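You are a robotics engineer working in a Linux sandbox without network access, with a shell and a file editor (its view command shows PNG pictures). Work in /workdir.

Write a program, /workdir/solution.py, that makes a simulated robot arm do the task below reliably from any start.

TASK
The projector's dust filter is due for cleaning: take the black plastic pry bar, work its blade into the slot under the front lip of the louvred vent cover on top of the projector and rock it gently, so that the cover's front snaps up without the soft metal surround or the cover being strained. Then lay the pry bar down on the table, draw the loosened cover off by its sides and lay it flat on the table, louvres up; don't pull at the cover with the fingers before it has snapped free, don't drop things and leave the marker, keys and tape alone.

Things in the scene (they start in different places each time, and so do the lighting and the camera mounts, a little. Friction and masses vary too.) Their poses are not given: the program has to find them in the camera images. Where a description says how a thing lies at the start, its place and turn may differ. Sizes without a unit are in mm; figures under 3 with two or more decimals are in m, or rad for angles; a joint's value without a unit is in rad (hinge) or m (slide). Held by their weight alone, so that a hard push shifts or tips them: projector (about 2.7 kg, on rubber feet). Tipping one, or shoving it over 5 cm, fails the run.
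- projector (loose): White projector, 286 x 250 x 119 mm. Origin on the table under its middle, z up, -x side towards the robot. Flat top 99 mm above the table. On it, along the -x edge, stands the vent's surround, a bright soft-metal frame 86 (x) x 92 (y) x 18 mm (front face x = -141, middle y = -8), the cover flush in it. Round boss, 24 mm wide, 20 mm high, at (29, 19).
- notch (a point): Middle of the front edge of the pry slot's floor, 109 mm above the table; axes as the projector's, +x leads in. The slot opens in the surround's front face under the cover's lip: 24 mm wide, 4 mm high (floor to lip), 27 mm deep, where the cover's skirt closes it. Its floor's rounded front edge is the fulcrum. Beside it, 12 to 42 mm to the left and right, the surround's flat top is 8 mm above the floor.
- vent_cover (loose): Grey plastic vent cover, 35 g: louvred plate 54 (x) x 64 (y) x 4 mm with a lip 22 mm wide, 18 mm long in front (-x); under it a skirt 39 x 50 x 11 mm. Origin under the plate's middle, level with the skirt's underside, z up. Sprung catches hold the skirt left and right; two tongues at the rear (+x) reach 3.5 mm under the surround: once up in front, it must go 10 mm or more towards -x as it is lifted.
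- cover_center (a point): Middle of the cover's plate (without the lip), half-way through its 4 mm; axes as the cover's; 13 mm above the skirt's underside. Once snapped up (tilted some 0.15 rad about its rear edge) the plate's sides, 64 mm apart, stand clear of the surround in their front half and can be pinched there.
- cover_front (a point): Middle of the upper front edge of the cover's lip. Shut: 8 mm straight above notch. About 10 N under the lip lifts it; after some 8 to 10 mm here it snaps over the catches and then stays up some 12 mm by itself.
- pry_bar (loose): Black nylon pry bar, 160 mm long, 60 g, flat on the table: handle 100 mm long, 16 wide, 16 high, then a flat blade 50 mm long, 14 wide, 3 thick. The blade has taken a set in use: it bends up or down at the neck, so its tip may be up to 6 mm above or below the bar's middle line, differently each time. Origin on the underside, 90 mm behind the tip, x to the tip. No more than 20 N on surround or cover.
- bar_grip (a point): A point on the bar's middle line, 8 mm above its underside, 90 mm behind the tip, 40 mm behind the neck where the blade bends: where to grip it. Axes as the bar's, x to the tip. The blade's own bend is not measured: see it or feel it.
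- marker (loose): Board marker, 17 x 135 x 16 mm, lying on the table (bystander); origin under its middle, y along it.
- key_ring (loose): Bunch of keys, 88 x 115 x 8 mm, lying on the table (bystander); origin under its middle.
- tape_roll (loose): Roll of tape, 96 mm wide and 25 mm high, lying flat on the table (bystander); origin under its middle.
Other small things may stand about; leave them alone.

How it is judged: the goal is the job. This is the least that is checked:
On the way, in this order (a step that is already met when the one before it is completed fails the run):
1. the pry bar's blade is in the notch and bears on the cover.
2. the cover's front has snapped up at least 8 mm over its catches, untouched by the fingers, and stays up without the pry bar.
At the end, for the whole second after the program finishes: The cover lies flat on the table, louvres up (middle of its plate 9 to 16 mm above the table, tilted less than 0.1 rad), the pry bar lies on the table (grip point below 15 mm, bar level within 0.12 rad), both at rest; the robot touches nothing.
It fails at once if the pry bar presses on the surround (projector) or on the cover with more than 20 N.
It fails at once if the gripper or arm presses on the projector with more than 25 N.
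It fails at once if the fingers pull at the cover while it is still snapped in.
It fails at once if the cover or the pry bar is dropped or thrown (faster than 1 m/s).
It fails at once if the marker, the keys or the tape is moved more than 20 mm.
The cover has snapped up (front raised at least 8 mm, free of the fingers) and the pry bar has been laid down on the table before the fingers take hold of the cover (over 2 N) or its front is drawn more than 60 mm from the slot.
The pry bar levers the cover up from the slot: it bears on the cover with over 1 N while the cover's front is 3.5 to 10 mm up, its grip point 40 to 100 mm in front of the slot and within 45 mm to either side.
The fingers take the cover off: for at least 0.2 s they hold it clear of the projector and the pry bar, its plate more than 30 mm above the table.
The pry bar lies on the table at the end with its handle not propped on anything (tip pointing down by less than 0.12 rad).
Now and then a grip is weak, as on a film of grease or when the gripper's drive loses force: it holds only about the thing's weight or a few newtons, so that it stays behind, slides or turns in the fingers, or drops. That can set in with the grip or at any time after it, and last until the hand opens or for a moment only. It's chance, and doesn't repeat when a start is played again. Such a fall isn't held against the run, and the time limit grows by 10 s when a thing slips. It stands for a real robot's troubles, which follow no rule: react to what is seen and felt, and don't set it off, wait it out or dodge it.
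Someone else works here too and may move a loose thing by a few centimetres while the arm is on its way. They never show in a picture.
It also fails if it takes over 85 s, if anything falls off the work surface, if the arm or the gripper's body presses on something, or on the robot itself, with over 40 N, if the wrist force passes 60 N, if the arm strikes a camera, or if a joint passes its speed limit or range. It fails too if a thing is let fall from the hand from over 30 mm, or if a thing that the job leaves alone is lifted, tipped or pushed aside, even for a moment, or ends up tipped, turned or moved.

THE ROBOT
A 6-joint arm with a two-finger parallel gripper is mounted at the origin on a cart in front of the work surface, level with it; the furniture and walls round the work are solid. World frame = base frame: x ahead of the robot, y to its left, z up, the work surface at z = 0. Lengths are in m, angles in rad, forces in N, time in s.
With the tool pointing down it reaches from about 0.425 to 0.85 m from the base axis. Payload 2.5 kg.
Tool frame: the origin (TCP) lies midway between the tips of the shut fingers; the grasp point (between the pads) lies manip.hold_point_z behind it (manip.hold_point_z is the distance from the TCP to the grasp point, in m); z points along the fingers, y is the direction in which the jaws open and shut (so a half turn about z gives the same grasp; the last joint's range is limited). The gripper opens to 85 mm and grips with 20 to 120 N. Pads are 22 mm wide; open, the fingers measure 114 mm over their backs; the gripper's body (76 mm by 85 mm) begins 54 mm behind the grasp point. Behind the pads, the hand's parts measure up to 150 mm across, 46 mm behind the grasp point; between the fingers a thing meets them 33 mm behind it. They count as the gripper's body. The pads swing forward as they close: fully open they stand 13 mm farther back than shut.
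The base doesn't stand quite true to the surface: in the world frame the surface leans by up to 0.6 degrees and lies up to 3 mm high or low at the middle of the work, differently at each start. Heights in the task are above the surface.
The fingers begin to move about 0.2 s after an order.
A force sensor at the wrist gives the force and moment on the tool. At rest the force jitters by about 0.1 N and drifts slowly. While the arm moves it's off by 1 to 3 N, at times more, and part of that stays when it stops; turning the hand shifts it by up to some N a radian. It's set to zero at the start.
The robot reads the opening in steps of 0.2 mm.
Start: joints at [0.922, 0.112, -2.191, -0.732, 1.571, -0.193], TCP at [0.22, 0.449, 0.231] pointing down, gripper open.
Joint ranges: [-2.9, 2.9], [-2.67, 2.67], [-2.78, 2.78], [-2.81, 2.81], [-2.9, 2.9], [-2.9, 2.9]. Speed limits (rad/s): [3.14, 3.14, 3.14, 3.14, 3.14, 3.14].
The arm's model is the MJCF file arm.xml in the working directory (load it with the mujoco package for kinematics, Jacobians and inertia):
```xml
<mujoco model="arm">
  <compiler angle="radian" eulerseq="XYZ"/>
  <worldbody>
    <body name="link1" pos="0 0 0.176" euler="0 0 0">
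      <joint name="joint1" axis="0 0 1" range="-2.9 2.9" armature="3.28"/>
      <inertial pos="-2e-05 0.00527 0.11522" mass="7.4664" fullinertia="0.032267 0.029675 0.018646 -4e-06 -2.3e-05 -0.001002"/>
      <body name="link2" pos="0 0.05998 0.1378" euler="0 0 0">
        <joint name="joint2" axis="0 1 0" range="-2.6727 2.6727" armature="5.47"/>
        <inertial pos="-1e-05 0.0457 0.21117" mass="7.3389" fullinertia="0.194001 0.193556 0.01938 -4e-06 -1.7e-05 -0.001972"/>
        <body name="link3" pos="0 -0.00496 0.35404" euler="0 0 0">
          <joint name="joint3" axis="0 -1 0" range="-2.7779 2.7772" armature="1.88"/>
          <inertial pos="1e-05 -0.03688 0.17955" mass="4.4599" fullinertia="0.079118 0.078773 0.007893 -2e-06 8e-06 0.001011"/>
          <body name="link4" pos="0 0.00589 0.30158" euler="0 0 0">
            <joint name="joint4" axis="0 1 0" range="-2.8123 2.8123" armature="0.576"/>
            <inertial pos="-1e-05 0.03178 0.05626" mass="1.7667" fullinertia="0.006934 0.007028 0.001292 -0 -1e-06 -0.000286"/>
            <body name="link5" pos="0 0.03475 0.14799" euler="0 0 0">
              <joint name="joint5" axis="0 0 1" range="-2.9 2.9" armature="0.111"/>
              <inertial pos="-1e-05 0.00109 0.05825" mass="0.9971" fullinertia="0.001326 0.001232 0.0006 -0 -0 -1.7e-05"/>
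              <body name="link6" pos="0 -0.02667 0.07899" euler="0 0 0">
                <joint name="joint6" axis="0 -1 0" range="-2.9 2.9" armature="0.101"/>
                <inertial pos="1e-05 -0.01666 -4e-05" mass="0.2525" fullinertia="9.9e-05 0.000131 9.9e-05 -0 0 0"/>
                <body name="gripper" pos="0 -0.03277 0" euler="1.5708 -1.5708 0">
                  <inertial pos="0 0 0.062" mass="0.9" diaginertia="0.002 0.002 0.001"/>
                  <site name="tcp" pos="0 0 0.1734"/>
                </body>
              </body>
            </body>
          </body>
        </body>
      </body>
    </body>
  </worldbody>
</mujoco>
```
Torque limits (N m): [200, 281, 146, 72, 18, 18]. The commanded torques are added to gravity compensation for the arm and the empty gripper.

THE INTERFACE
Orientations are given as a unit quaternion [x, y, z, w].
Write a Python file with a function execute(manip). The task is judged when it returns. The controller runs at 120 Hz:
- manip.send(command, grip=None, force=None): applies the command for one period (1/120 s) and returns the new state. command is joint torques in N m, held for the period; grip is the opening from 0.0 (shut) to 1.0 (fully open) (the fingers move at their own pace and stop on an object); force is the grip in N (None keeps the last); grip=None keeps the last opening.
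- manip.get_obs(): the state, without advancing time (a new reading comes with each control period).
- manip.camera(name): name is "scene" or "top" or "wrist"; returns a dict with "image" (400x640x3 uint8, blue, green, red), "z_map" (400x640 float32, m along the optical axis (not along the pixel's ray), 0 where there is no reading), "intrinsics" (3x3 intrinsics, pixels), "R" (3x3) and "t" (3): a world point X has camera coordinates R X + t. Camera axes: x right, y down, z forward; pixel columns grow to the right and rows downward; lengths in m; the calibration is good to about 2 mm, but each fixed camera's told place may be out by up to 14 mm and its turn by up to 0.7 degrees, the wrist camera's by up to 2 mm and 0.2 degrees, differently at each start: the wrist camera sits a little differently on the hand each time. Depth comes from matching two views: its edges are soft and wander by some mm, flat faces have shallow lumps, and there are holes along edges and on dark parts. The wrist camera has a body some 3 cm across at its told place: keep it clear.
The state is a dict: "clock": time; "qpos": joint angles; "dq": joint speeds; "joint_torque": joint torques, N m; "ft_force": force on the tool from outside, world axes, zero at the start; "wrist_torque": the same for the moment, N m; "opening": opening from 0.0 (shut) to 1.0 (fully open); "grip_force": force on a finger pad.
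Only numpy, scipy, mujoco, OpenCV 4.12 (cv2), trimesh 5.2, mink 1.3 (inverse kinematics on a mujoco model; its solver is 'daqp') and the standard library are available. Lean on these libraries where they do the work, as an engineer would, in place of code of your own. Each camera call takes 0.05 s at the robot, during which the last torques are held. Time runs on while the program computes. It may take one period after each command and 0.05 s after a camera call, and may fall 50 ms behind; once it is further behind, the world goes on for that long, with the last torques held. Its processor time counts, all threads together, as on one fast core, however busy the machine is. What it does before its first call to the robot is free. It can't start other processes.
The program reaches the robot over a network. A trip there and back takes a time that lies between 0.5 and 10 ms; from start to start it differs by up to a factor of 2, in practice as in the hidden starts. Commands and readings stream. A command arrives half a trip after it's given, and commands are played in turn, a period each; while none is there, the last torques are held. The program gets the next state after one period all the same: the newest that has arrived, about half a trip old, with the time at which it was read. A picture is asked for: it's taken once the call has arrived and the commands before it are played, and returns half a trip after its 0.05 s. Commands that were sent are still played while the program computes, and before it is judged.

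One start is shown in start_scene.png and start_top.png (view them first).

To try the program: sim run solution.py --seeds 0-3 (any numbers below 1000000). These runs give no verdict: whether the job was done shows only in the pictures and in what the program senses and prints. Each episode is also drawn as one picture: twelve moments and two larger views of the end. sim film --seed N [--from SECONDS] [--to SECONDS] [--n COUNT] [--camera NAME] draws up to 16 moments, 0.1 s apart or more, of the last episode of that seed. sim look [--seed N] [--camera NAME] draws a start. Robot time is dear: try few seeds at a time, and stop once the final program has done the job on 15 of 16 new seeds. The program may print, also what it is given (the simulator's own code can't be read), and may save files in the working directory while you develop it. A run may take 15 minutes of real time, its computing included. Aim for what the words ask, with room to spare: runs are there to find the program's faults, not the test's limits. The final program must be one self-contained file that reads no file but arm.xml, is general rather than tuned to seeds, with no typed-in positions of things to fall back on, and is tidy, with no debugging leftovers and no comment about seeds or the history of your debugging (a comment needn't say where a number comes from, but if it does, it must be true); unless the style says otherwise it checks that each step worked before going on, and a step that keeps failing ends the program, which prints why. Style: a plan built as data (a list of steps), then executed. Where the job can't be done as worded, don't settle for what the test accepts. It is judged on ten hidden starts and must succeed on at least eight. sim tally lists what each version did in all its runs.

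View /workdir/start_scene.png

View /workdir/start_top.png

```bash
cd /workdir; ls -la; cat arm.xml; sim --help; sim run --help; sim look --help; sim film --help; nproc; python -V
```

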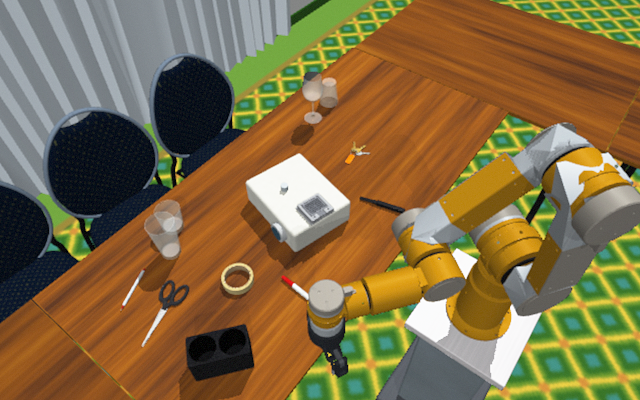

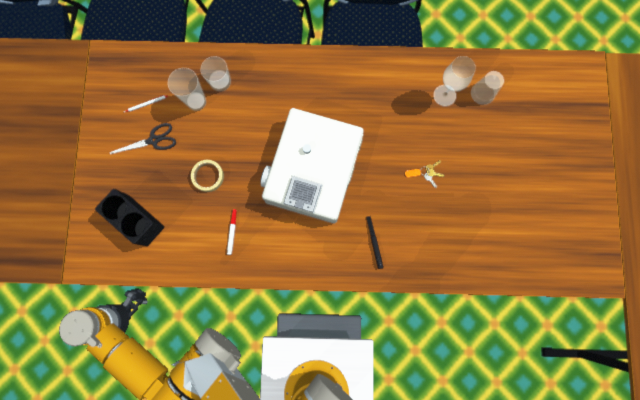

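```text
total 784
drwxr-xr-x  3 agent agent   4096 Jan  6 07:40 .
drwxr-xr-x 23 root  root    4096 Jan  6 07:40 ..
-rw-r--r--  1 agent agent   2103 Jan  1  1970 arm.xml
drwxr-xr-x  2 agent agent   4096 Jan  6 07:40 pics
-rw-r--r--  1 agent agent 437595 Jan  1  1970 start_scene.png
-rw-r--r--  1 agent agent 344443 Jan  1  1970 start_top.png
<mujoco model="arm">
  <compiler angle="radian" eulerseq="XYZ"/>
  <worldbody>
    <body name="link1" pos="0 0 0.176" euler="0 0 0">
      <joint name="joint1" axis="0 0 1" range="-2.9 2.9" armature="3.28"/>
      <inertial pos="-2e-05 0.00527 0.11522" mass="7.4664" fullinertia="0.032267 0.029675 0.018646 -4e-06 -2.3e-05 -0.001002"/>
      <body name="link2" pos="0 0.05998 0.1378" euler="0 0 0">
        <joint name="joint2" axis="0 1 0" range="-2.6727 2.6727" armature="5.47"/>
        <inertial pos="-1e-05 0.0457 0.21117" mass="7.3389" fullinertia="0.194001 0.193556 0.01938 -4e-06 -1.7e-05 -0.001972"/>
        <body name="link3" pos="0 -0.00496 0.35404" euler="0 0 0">
          <joint name="joint3" axis="0 -1 0" range="-2.7779 2.7772" armature="1.88"/>
          <inertial pos="1e-05 -0.03688 0.17955" mass="4.4599" fullinertia="0.079118 0.078773 0.007893 -2e-06 8e-06 0.001011"/>
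          <body name="link4" pos="0 0.00589 0.30158" euler="0 0 0">
            <joint name="joint4" axis="0 1 0" range="-2.8123 2.8123" armature="0.576"/>
            <inertial pos="-1e-05 0.03178 0.05626" mass="1.7667" fullinertia="0.006934 0.007028 0.001292 -0 -1e-06 -0.000286"/>
            <body name="link5" pos="0 0.03475 0.14799" euler="0 0 0">
              <joint name="joint5" axis="0 0 1" range="-2.9 2.9" armature="0.111"/>
              <inertial pos="-1e-05 0.00109 0.05825" mass="0.9971" fullinertia="0.001326 0.001232 0.0006 -0 -0 -1.7e-05"/>
              <body name="link6" pos="0 -0.02667 0.07899" euler="0 0 0">
                <joint name="joint6" axis="0 -1 0" range="-2.9 2.9" armature="0.101"/>
                <inertial pos="1e-05 -0.01666 -4e-05" mass="0.2525" fullinertia="9.9e-05 0.000131 9.9e-05 -0 0 0"/>
                <body name="gripper" pos="0 -0.03277 0" euler="1.5708 -1.5708 0">
                  <inertial pos="0 0 0.062" mass="0.9" diaginertia="0.002 0.002 0.001"/>
                  <site name="tcp" pos="0 0 0.1734"/>
                </body>
              </body>
            </body>
          </body>
        </body>
      </body>
    </body>
  </worldbody>
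</mujoco>usage: sim [-h] {run,look,film,tally} ...

positional arguments:
  {run,look,film,tally}

options:
  -h, --help            show this help message and exit
usage: sim run [-h] [--seeds SEEDS] [--film] program

positional arguments:
  program

options:
  -h, --help     show this help message and exit
  --seeds SEEDS
  --film
usage: sim look [-h] [--seed SEED] [--camera CAMERA]

options:
  -h, --help       show this help message and exit
  --seed SEED
  --camera CAMERA
usage: sim film [-h] [--seed SEED] [--from START] [--to STOP] [--n N]
                [--camera CAMERA]

options:
  -h, --help       show this help message and exit
  --seed SEED
  --from START
  --to STOP
  --n N
  --camera CAMERA
4
Python 3.13.15
```

```bash
cd /workdir; for s in 1 2 3 4 5 6; do sim look --seed $s --camera top; done; sim look --seed 1 --camera wrist; sim look --seed 1; ls pics; sim tally
```

```text
picture: /workdir/pics/look_1.png
picture: /workdir/pics/look_2.png
picture: /workdir/pics/look_3.png
picture: /workdir/pics/look_4.png
picture: /workdir/pics/look_5.png
picture: /workdir/pics/look_6.png
picture: /workdir/pics/look_7.png
picture: /workdir/pics/look_8.png
look_1.png
look_2.png
look_3.png
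look_4.png
look_5.png
look_6.png
look_7.png
look_8.png
no runs yet
```

```bash
cd /workdir; python -c "
import cv2,numpy as np
ims=[cv2.imread(f'pics/look_{i}.png') for i in range(1,9)]
print([i.shape for i in ims])
cv2.imwrite('m.png',np.vstack([np.hstack(ims[i:i+2]) for i in range(0,8,2)]))"
```

View /workdir/m.png

```text
[(400, 640, 3), (400, 640, 3), (400, 640, 3), (400, 640, 3), (400, 640, 3), (400, 640, 3), (400, 640, 3), (400, 640, 3)]
```

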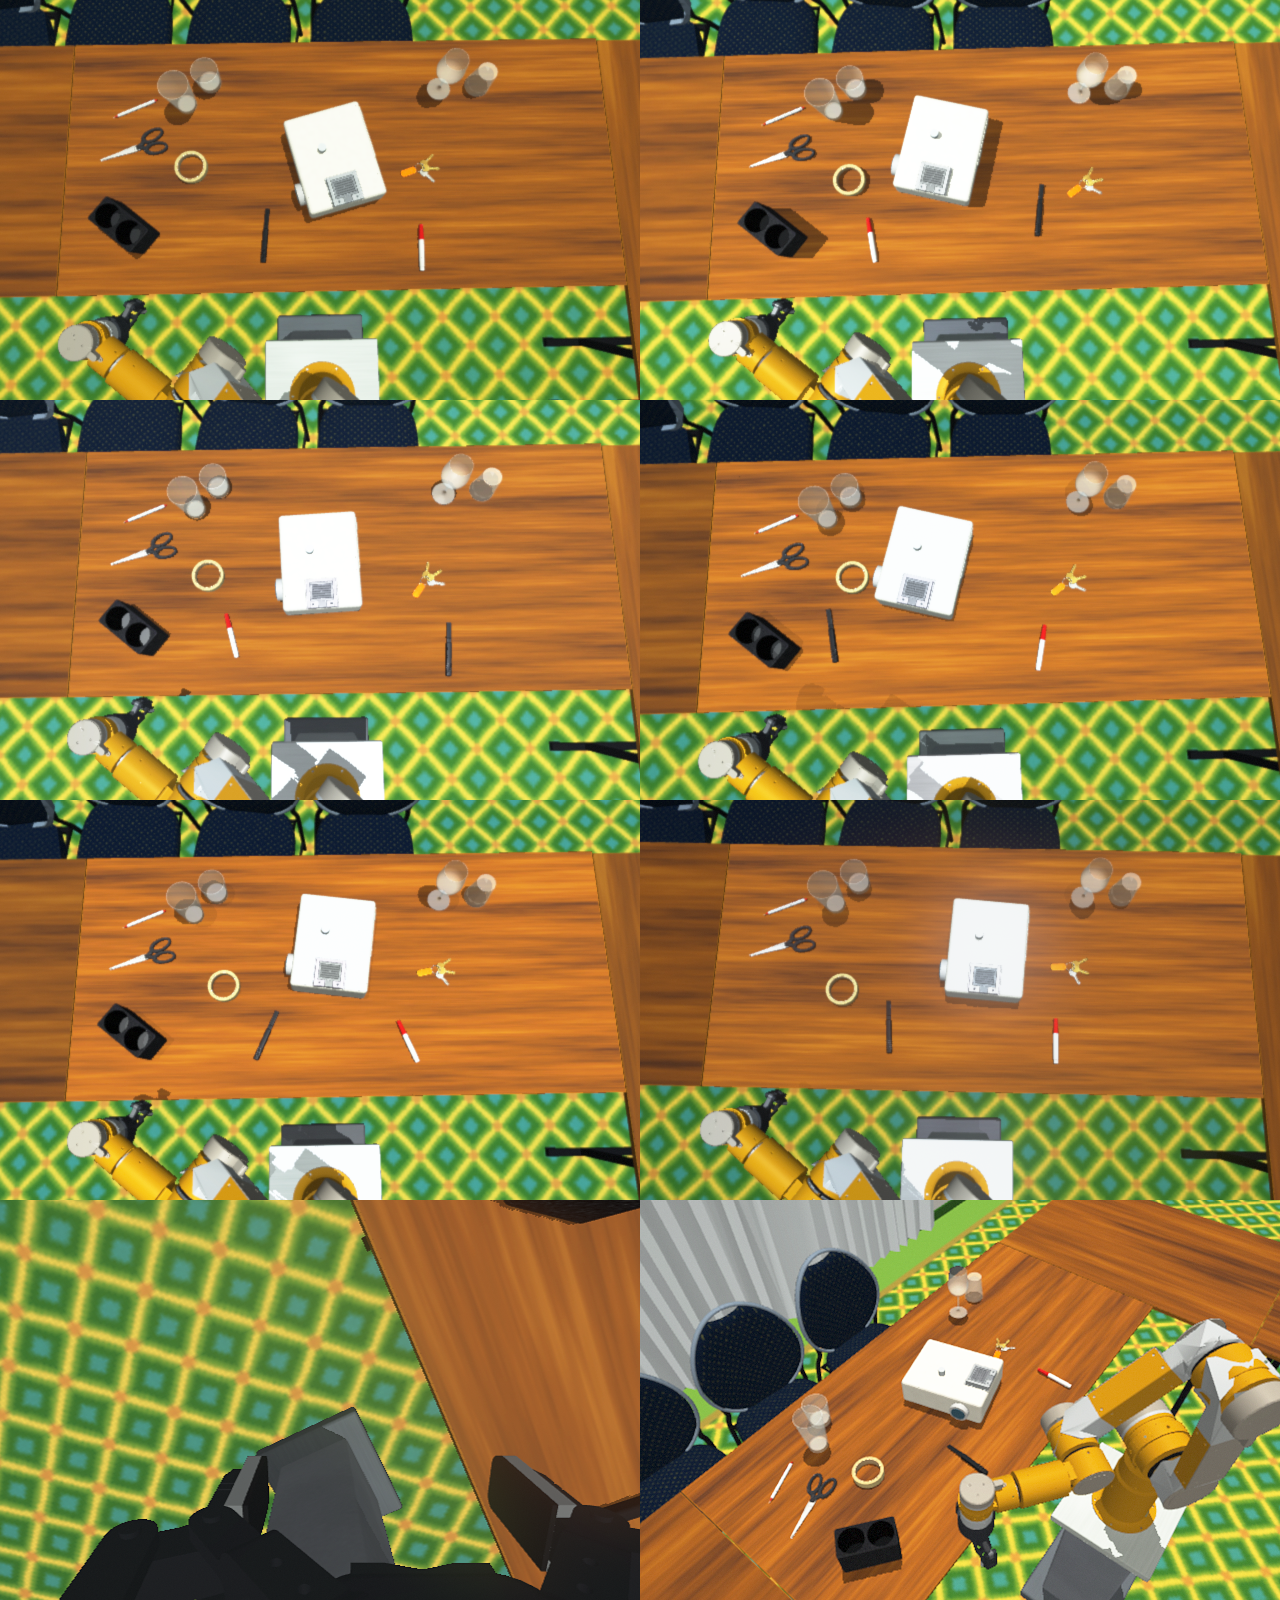

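```bash
cd /workdir; mkdir -p d; cat > p0.py <<'E'
import numpy as np, pickle
def execute(manip):
    o=manip.get_obs(); print(o, manip.hold_point_z, [a for a in dir(manip) if a[0]!='_'])
    D={'obs':o}
    for c in ['top','scene','wrist']:
        manip.send(np.zeros(6)); D[c]=manip.camera(c); print(manip.get_obs()['clock'])
    for i in range(10): o=manip.send(np.zeros(6)); print(o['clock'],o['qpos'],o['dq'])
    pickle.dump(D,open('d/p0.pkl','wb'))
E
sim run p0.py --seeds 1; python -c "
import pickle,numpy as np,mujoco
np.set_printoptions(precision=4,suppress=True)
D=pickle.load(open('d/p0.pkl','rb'))
m=mujoco.MjModel.from_xml_path('arm.xml');d=mujoco.MjData(m);d.qpos[:]=D['obs']['qpos'];mujoco.mj_forward(m,d)
p=d.site_xpos[0];R=d.site_xmat[0].reshape(3,3);print(p,R)
for c in ['top','scene','wrist']:
  C=D[c];print(c,C['intrinsics'],C['R'],-C['R'].T@C['t'])
print(R.T@(-C['R'].T@C['t']-p),R.T@C['R'].T)
"
```

```text
seed 1: ran (1.57 s)
  peaks (forces smoothed over 0.04 s; joint_speed as a share of its limit): {'wrist_N': 1.3, 'joint_speed': 0.03}
  printed:
    {'clock': 0.0, 'qpos': array([ 0.92257281,  0.11629134, -2.19838595, -0.72691692,  1.57082659,
           -0.19249056]), 'dq': array([-0.00042408,  0.00044213, -0.00194915, -0.00010198,  0.0024428 ,
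            0.00188511]), 'joint_torque': array([-2.06942045e-01, -2.50938267e+01,  2.03595513e+01, -6.12304533e+00,
            1.36887362e-02,  2.08933114e-02]), 'ft_force': array([0., 0., 0.]), 'wrist_torque': array([0.00770857, 0.00513875, 0.00290468]), 'grip_force': 0.0, 'opening': 0.9997189695550351} 0.0187 ['Unreachable', 'camera', 'get_obs', 'hold_point_z', 'send']
    0.0583
    0.125
    0.1833
    0.1917 [ 0.92256115  0.1163081  -2.19843571 -0.72688174  1.57081523 -0.19248352] [-0.00055443 -0.00073066 -0.00160919 -0.00081218 -0.00071792 -0.0009562 ]
    0.2 [ 0.92256278  0.11630791 -2.1984228  -0.7268846   1.57081505 -0.19251556] [ 0.00084819  0.00209227 -0.00069296 -0.00137099  0.00054532  0.00221658]
    0.2083 [ 0.92256384  0.11629856 -2.19843862 -0.72691488  1.57083234 -0.19249653] [-0.00047639  0.00056388  0.00049967  0.00072513 -0.00116359  0.00148148]
    0.2167 [ 0.92253299  0.11629175 -2.19838923 -0.72687604  1.57082568 -0.19249296] [-2.05938113e-03  7.39871532e-04  8.21521420e-04  9.96883476e-05
     -9.49385562e-04 -4.01685358e-04]
    0.225 [ 0.92256851  0.1162796  -2.19836945 -0.72687903  1.57079033 -0.19249029] [ 4.50109072e-04 -7.37566611e-04 -9.11063104e-04 -2.86526119e-04
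     -1.35895995e-03 -8.84505030e-05]
    0.2333 [ 0.92257718  0.11628154 -2.19840702 -0.72692247  1.57082311 -0.19249123] [ 5.29451057e-04  1.04669146e-03 -1.66354272e-03 -9.44704516e-05
     -1.42995296e-03 -2.49672056e-03]
    0.2417 [ 0.92257817  0.11631739 -2.19837352 -0.72690301  1.57082732 -0.19247994] [ 0.00151043  0.00022485  0.00018805 -0.00269905 -0.00038018  0.00065507]
    0.25 [ 0.92256925  0.11626762 -2.19836624 -0.72691289  1.57080771 -0.19248729] [ 0.00085072 -0.00067261  0.00157219  0.00042837  0.0003948  -0.00016567]
    0.2583 [ 0.92255257  0.11629418 -2.19837749 -0.72690838  1.57083779 -0.19250973] [ 0.00084432 -0.00081031 -0.0002465   0.00016804  0.00088176 -0.00122424]
    0.2667 [ 0.92256341  0.11629763 -2.19839237 -0.72688729  1.57083262 -0.19250691] [ 0.00209384 -0.00267524 -0.00021373 -0.0005463  -0.00111966 -0.0004931 ]
seed 1 drawn, picture: /workdir/pics/film_1_1.png
1 run
[0.2172 0.4452 0.2246] [[ 0.44    0.8979 -0.0103]
 [ 0.8978 -0.4401 -0.0135]
 [-0.0166 -0.0033 -0.9999]]
top [[468.552    0.     319.6447]
 [  0.     468.552  198.7328]
 [  0.       0.       1.    ]] [[-0.0188 -0.9998 -0.001 ]
 [-0.9875  0.0187 -0.1563]
 [ 0.1563 -0.002  -0.9877]] [0.3281 0.0168 1.3791]
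scene [[477.4544   0.     320.9417]
 [  0.     477.4544 195.1047]
 [  0.       0.       1.    ]] [[-0.7937 -0.6083 -0.0001]
 [-0.4708  0.6143 -0.6332]
 [ 0.3853 -0.5026 -0.7739]] [-0.0029  0.7972  1.2685]
wrist [[368.4188   0.     322.8278]
 [  0.     368.4188 197.3699]
 [  0.       0.       1.    ]] [[ 0.8976 -0.4407 -0.0032]
 [-0.4225 -0.8626  0.2781]
 [-0.1253 -0.2483 -0.9605]] [0.2257 0.5181 0.3664]
[ 0.0668 -0.0249 -0.1429] [[-0.0006 -0.965  -0.2621]
 [ 1.     -0.0006 -0.0001]
 [-0.0001 -0.2621  0.965 ]]
```

```bash
cd /workdir; cat > v0.py <<'E'
import pickle,numpy as np,cv2
D=pickle.load(open('d/p0.pkl','rb'))
def cloud(C):
    K=C['intrinsics'];v,u=np.mgrid[:400,:640];z=C['z_map']
    P=np.stack([(u-K[0,2])/K[0,0]*z,(v-K[1,2])/K[1,1]*z,z],-1)
    return (P-C['t'])@C['R']
out=[]
for c in ['top','scene']:
    X=cloud(D[c]);h=cv2.applyColorMap(np.clip((X[...,2]+.02)/.15*255,0,255).astype('u1'),cv2.COLORMAP_TURBO);h[D[c]['z_map']==0]=0
    out.append(np.hstack([D[c]['image'],h]))
    if c=='top':
        for uv in [(343,188),(330,150),(265,235),(320,290),(320,45),(100,280),(550,280),(190,166)]: print(uv,X[uv[1],uv[0]])
        print(X[240:260,300:400,2].std())
cv2.imwrite('m.png',np.vstack(out))
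E
python v0.py
```

View /workdir/m.png

```text
(343, 188) [ 0.55773088 -0.05057672  0.10949451]
(330, 150) [ 0.67079524 -0.01766107  0.09179313]
(265, 235) [0.44044603 0.17570806 0.01065655]
(320, 290) [0.32812506 0.01682099 1.3791066 ]
(320, 45) [ 1.0431637   0.00360909 -0.01498429]
(100, 280) [0.31973936 0.65502424 0.00158829]
(550, 280) [ 0.29496708 -0.65456247 -0.0112213 ]
(190, 166) [ 0.6545968   0.40401663 -0.00408278]
0.09270129518323472
```

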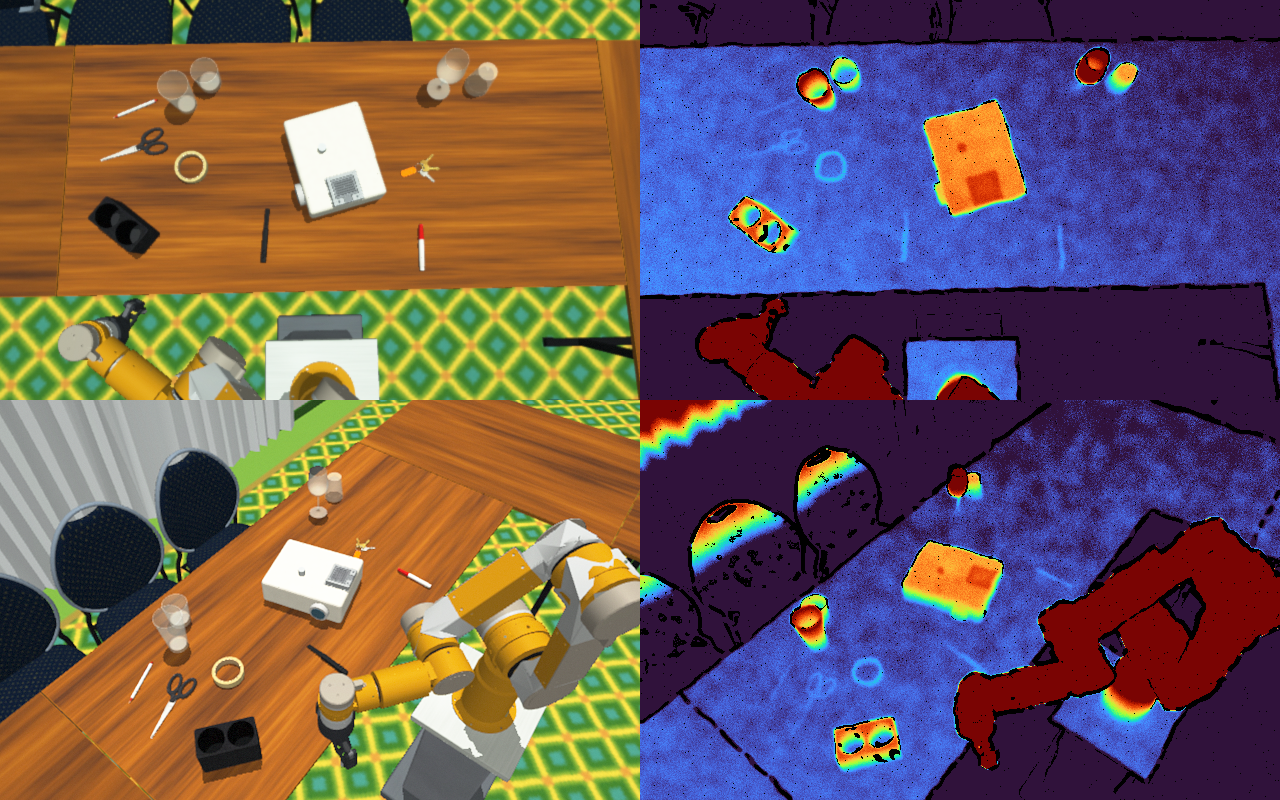

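```bash
cd /workdir; cat > p1.py <<'E'
import numpy as np, pickle, mujoco, mink, time
from scipy.spatial.transform import Rotation as Rot
DT=1/120
m=mujoco.MjModel.from_xml_path('arm.xml');d=mujoco.MjData(m)
cfg=mink.Configuration(m);task=mink.FrameTask('tcp','site',1.,.3)
def ik(p,R,q):
    cfg.update(q);task.set_target(mink.SE3.from_rotation_and_translation(mink.SO3.from_matrix(R),np.array(p)))
    for i in range(30):
        v=mink.solve_ik(cfg,[task],1.,'daqp',1e-6);cfg.integrate_inplace(v*min(1,.3/max(1e-9,abs(v).max())),1.)
    return cfg.q.copy()
def tool(yaw,lean): return Rot.from_euler('ZY',[yaw,lean]).as_matrix()@np.diag([1.,-1,-1])
def execute(manip):
    o=manip.get_obs();L=[];P=[];I=np.zeros(6);M=np.zeros((6,6))
    def step(q,v,a):
        nonlocal o,I
        d.qpos[:]=o['qpos'];d.qvel[:]=0;mujoco.mj_forward(m,d);g=d.qfrc_bias.copy()
        d.qvel[:]=v;mujoco.mj_forward(m,d);c=d.qfrc_bias-g
        for i in range(6): mujoco.mj_mulM(m,d,M[i],np.eye(6)[i])
        e=q-o['qpos'];I+=e*DT
        tau=M@(a+400*e+32*(v-o['dq'])+1500*I)+c
        o=manip.send(tau);L.append(dict(o,tau=tau,qr=q,vr=v,g=g))
    qr=o['qpos'].copy()
    def go(p,R,T,pic=True):
        nonlocal qr,o
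        q1=ik(p,R,qr);n=int(T/DT)
        for k in range(1,n+1):
            s=k/n;step(qr+(q1-qr)*(10*s**3-15*s**4+6*s**5),(q1-qr)*(30*s**2-60*s**3+30*s**4)/T,(q1-qr)*(60*s-180*s**2+120*s**3)/T**2)
        qr=q1
        for k in range(50):step(qr,0*qr,0*qr)
        if pic: P.append((manip.camera('wrist'),manip.get_obs()));o=manip.get_obs()
    go([.45,.175,.2],tool(0,0),1.6)
    go([.45,.175,.09],tool(0,0),1.)
    go([.44,.175,.06],tool(0,0.35),1.)
    go([.45,.175,.25],tool(0,0),1.,False)
    go([.52,-.06,.25],tool(.3,0),1.2)
    go([.52,-.06,.16],tool(.3,0),1.)
    go([.48,-.075,.20],tool(.3,-0.2),1.)
    go([.50,-.07,.21],tool(.3,0.25),1.)
    pickle.dump((L,P),open('d/p1.pkl','wb'))
E
sim run p1.py --seeds 1; cat > v1.py <<'E'
import pickle,numpy as np,cv2
L,P=pickle.load(open('d/p1.pkl','rb'))
def cloud(C):
    K=C['intrinsics'];v,u=np.mgrid[:400,:640];z=C['z_map']
    P=np.stack([(u-K[0,2])/K[0,0]*z,(v-K[1,2])/K[1,1]*z,z],-1)
    return (P-C['t'])@C['R']
out=[]
for i,(C,o) in enumerate(P):
    X=cloud(C);lo=-.01 if i<3 else .09;h=cv2.applyColorMap(np.clip((X[...,2]-lo)/.035*255,0,255).astype('u1'),cv2.COLORMAP_TURBO);h[C['z_map']==0]=0
    out.append(np.hstack([C['image'],h]))
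cv2.imwrite('m.png',np.vstack(out[:3]));cv2.imwrite('m2.png',np.vstack(out[3:]))
E
python v1.py; python -c "import matplotlib"
```

View /workdir/m.png

View /workdir/m2.png

```text
seed 1: ran (13.86 s, 0.06 s of it while the program computed)
  peaks (forces smoothed over 0.04 s; joint_speed as a share of its limit): {'wrist_N': 1.4, 'joint_speed': 0.5}
seed 1 drawn, picture: /workdir/pics/film_2_1.png
1 run
Traceback (most recent call last):
  File "<string>", line 1, in <module>
    import matplotlib
ModuleNotFoundError: No module named 'matplotlib'
```

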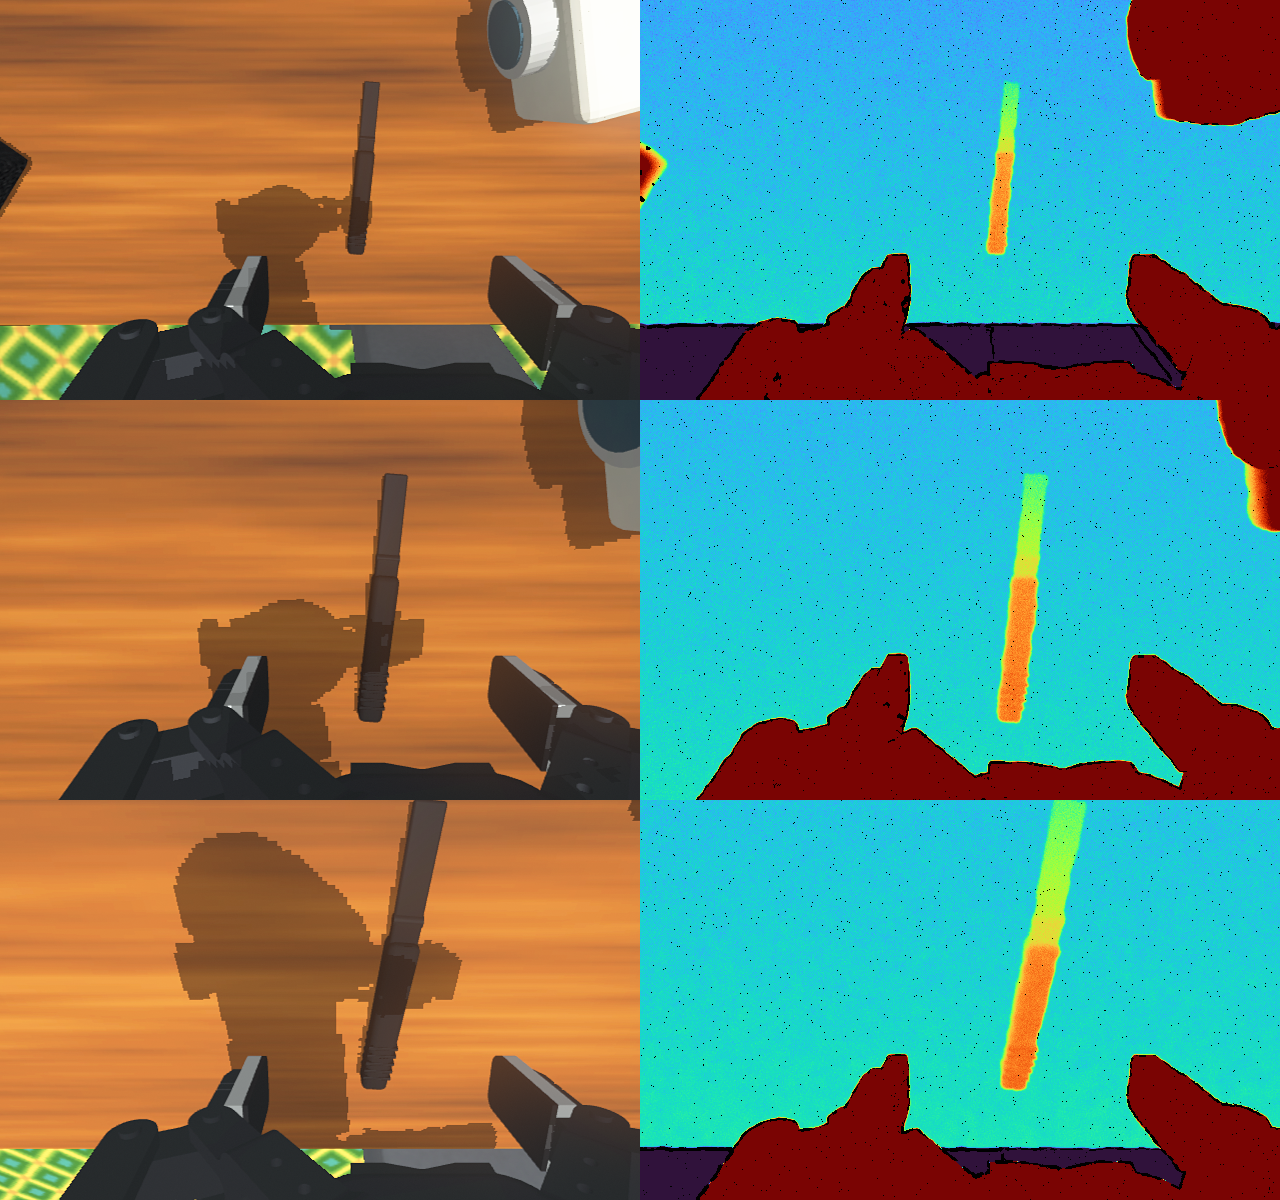

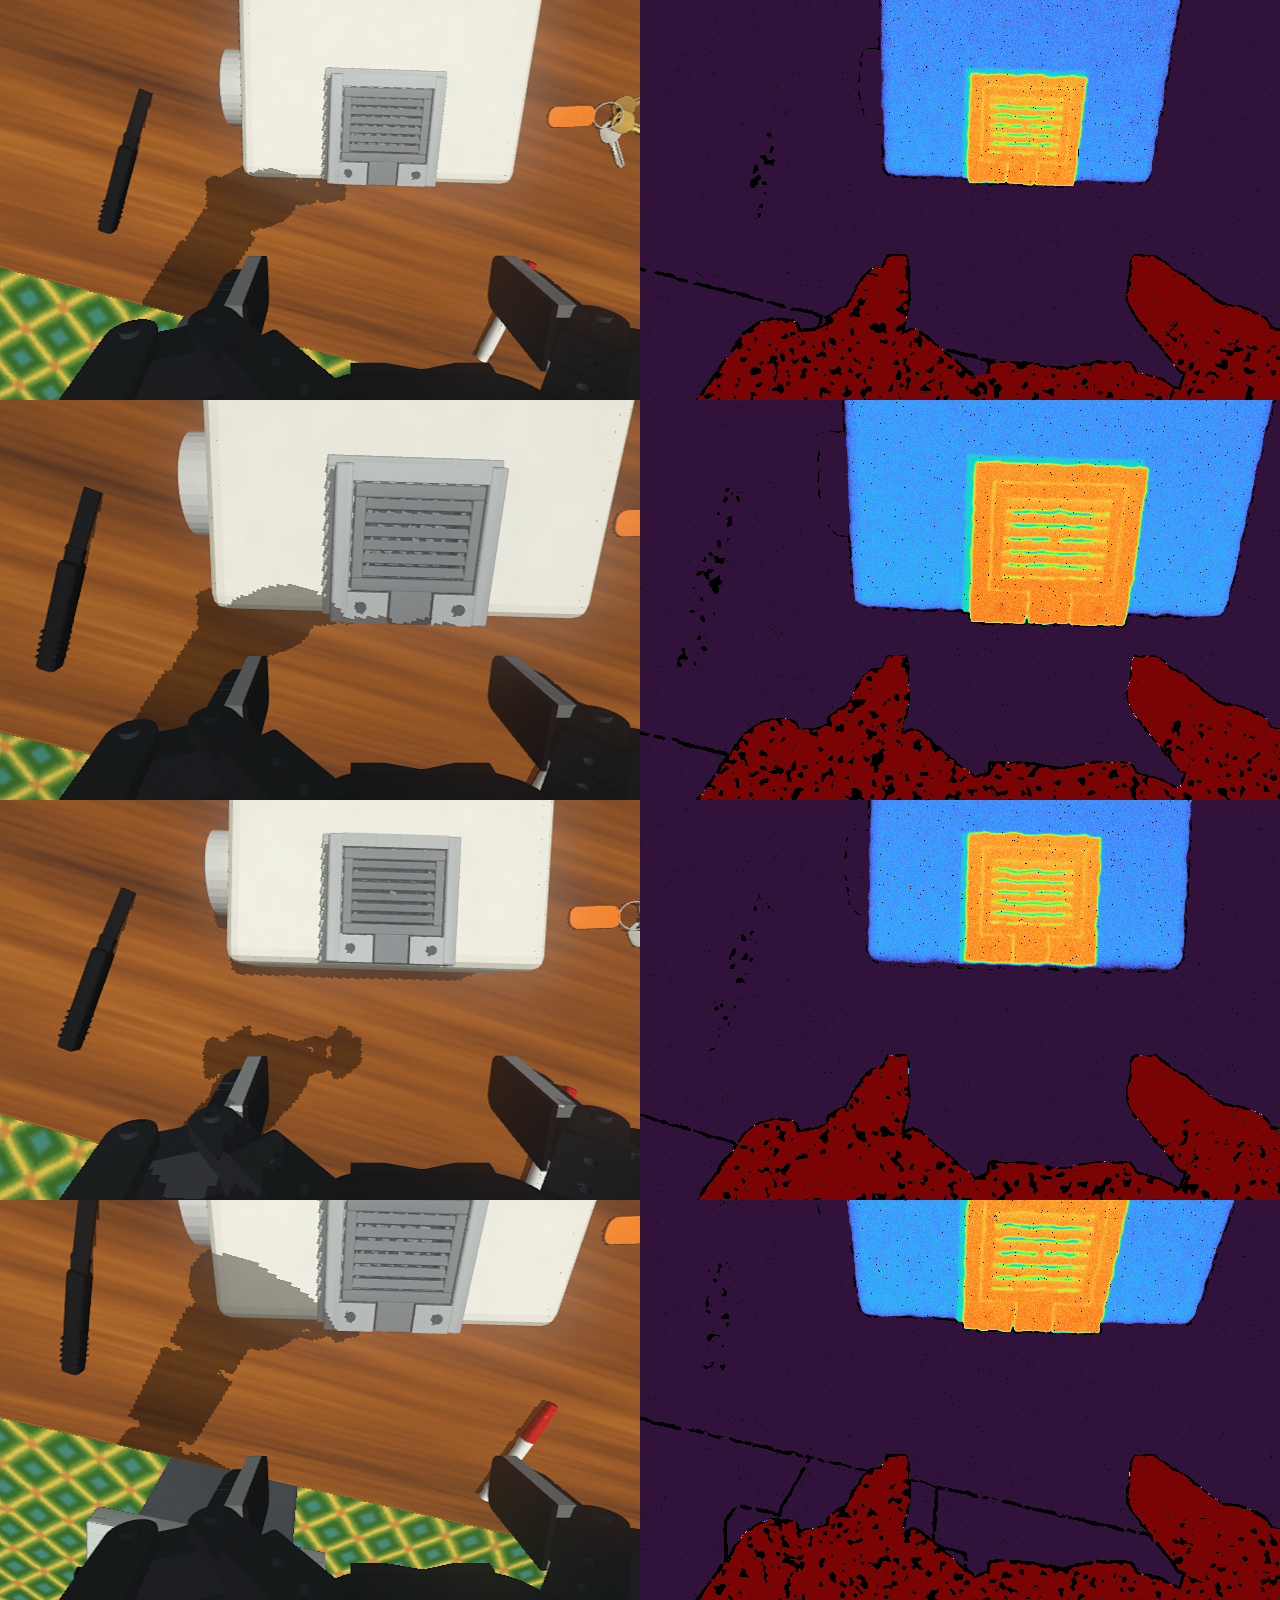

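```bash
cd /workdir; cat > v2.py <<'E'
import pickle,numpy as np,cv2,mujoco
np.set_printoptions(precision=3,suppress=True,linewidth=200)
L,P=pickle.load(open('d/p1.pkl','rb'))
A={k:np.array([l[k] for l in L]) for k in L[0]}
m=mujoco.MjModel.from_xml_path('arm.xml');d=mujoco.MjData(m)
def plot(series,name,h=160,w=1400):
    rows=[]
    for lab,Y in series:
        Y=np.array(Y).reshape(len(Y),-1);im=np.full((h,w,3),255,'u1');lo,hi=Y.min(),Y.max()
        y0=int(h-5-(0-lo)/(hi-lo+1e-12)*(h-10));cv2.line(im,(0,y0),(w,y0),(200,200,200))
        for j in range(Y.shape[1]):
            pts=np.c_[np.linspace(0,w,len(Y)),h-5-(Y[:,j]-lo)/(hi-lo+1e-12)*(h-10)].astype('i4')
            cv2.polylines(im,[pts],0,[(0,0,255),(0,160,0),(255,0,0),(0,180,180),(200,0,200),(0,0,0)][j],1)
        cv2.putText(im,f'{lab} [{lo:.4g},{hi:.4g}]',(5,14),0,.5,(0,0,0));im[-1]=0;rows.append(im)
    cv2.imwrite(name,np.vstack(rows))
if __name__=='__main__':
  acc=np.gradient(A['dq'],axis=0)*120
  R=[]
  for i in range(len(L)):
    d.qpos[:]=A['qpos'][i];d.qvel[:]=A['dq'][i];d.qacc[:]=acc[i];mujoco.mj_inverse(m,d);R.append(A['joint_torque'][i]-d.qfrc_inverse)
  R=np.array(R)
  for j in range(6):
    v=A['dq'][:,j];k=abs(v)>.02
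    c=np.linalg.lstsq(np.c_[np.sign(v),v,np.ones(len(v)),acc[:,j]][k],R[k,j],rcond=None);print(j,c[0],np.sqrt(c[1]/k.sum()))
  for lag in range(4): print(lag,np.std((A['joint_torque']-A['g'])[4:,1]-A['tau'][4-lag:len(L)-lag,1]))
  print(A['clock'][:8])
  plot([('err',A['qr']-A['qpos']),('dq',A['dq']),('tau',A['tau']),('res',R),('f',A['ft_force']),('m',A['wrist_torque'])],'m2.png')
  def cloud(C):
    K=C['intrinsics'];v,u=np.mgrid[:400,:640];z=C['z_map']
    P=np.stack([(u-K[0,2])/K[0,0]*z,(v-K[1,2])/K[1,1]*z,z],-1)
    return (P-C['t'])@C['R']
  def ortho(C,c,yaw,z,half,res):
    g=np.arange(half,-half,-res);a,b=np.meshgrid(g,g,indexing='ij')
    X=np.stack([c[0]+a*np.cos(yaw)-b*np.sin(yaw),c[1]+a*np.sin(yaw)+b*np.cos(yaw),a*0+z],-1)
    p=(X@C['R'].T+C['t'])@C['intrinsics'].T;uv=(p[...,:2]/p[...,2:]).astype('f4')
    return cv2.remap(C['image'],uv,None,cv2.INTER_CUBIC),cv2.remap(cloud(C)[...,2].astype('f4'),uv,None,cv2.INTER_NEAREST)
  out=[]
  for C,o in P[3:]:
    X=cloud(C);k=(abs(X[...,2]-.119)<.005)&(np.hypot(X[...,0]-.56,X[...,1]+.05)<.07);z=np.median(X[k,2]);print(z,cv2.minAreaRect((X[k,:2]*1000).astype('f4')))
    a,h=ortho(C,(.565,-.052),.3,z,.06,.0003);out.append(np.vstack([a,cv2.applyColorMap(np.clip((h-z+.003)/.006*255,0,255).astype('u1'),cv2.COLORMAP_TURBO)]))
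  cv2.imwrite('m.png',np.hstack(out))
  for C,o in P[:3]:
    X=cloud(C);k=(C['z_map']>0)&(abs(X[...,0]-.47)<.12)&(abs(X[...,1]-.18)<.08)&(abs(X[...,2])<.025);Q=X[k]
    T=Q[Q[:,2]<.006];co=np.linalg.lstsq(np.c_[T[:,:2]-[.47,.18],np.ones(len(T))],T[:,2],rcond=None)[0];h=Q[:,2]-np.c_[Q[:,:2]-[.47,.18],np.ones(len(Q))]@co
    B=Q[h>.003];hb=h[h>.003];c=B[:,:2].mean(0);u=np.linalg.svd(B[:,:2]-c,full_matrices=False)[2][0];u*=np.sign(u[0]);s=(B[:,:2]-c)@u;t=(B[:,:2]-c)@[-u[1],u[0]]
    print(co*1000,c,u,s.min(),s.max());s-=s.min()
    print(np.array([np.median(hb[(abs(s-x)<.0025)&(abs(t)<.004)]) for x in np.arange(.0025,.165,.005)])*1000)
E
python v2.py 2>/dev/null
```

View /workdir/m.png

View /workdir/m2.png

```text
0 [ 2.729  2.32  -0.057 -0.589] [0.332]
1 [ 5.516  3.798  0.203 -0.707] [0.581]
2 [ 2.24   1.363  0.125 -0.296] [0.258]
3 [ 1.556  0.956 -0.022 -0.078] [0.075]
4 [ 0.34   0.14  -0.    -0.015] [0.023]
5 [ 0.353  0.126 -0.001 -0.012] [0.02]
0 0.5605614516843658
1 0.8111316683301717
2 1.026143665547273
3 1.3019545607466703
[0.008 0.017 0.025 0.033 0.042 0.05  0.058 0.067]
0.11490303823045903 ((566.3580322265625, -68.23554229736328), (79.5256576538086, 82.83749389648438), 15.434895515441895)
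0.11530207332277312 ((566.30126953125, -68.81156158447266), (81.64041137695312, 83.93950653076172), 15.519808769226074)
0.11498913428345531 ((566.528564453125, -68.44258117675781), (80.77790832519531, 83.2662353515625), 15.199928283691406)
0.11521296563591628 ((562.0703735351562, -69.69361114501953), (71.96350860595703, 83.55204010009766), 15.79224967956543)
[-9.3   -1.084 -0.937] [0.449 0.164] [ 0.995 -0.101] -0.10651632243524713 0.08191154421414133
[   nan    nan    nan    nan  4.082 10.737 15.68  16.044 15.986 16.268 16.069 16.297 16.127 15.836 15.877 15.875 15.974 16.137 16.065 15.733 16.053 16.137 15.858 15.82  15.918 13.46  11.141 11.053
  9.236  8.726  8.258  7.734  7.071]
[-9.048 -0.605 -0.278] [0.45  0.165] [ 0.991 -0.131] -0.10629641931477803 0.08124000654745907
[   nan    nan    nan    nan  5.216 12.19  15.449 15.281 15.369 15.604 15.627 15.684 15.833 15.536 15.544 15.593 15.628 15.702 15.696 16.019 15.946 15.875 16.041 15.765 15.844 12.051 10.92  10.802
  8.907  8.505  8.149  7.653  7.34 ]
[-7.685 -0.81   0.214] [0.463 0.163] [ 0.994 -0.107] -0.1182491559372008 0.06816146793913562
[   nan    nan  3.688  5.497  9.385 13.331 15.664 16.089 16.062 15.785 15.946 16.221 16.354 15.756 15.913 16.041 16.237 16.028 15.995 16.039 16.136 15.984 16.034 15.987 15.545 11.423 10.809 10.358
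  8.846  8.371  8.022  7.589  7.19 ]
```

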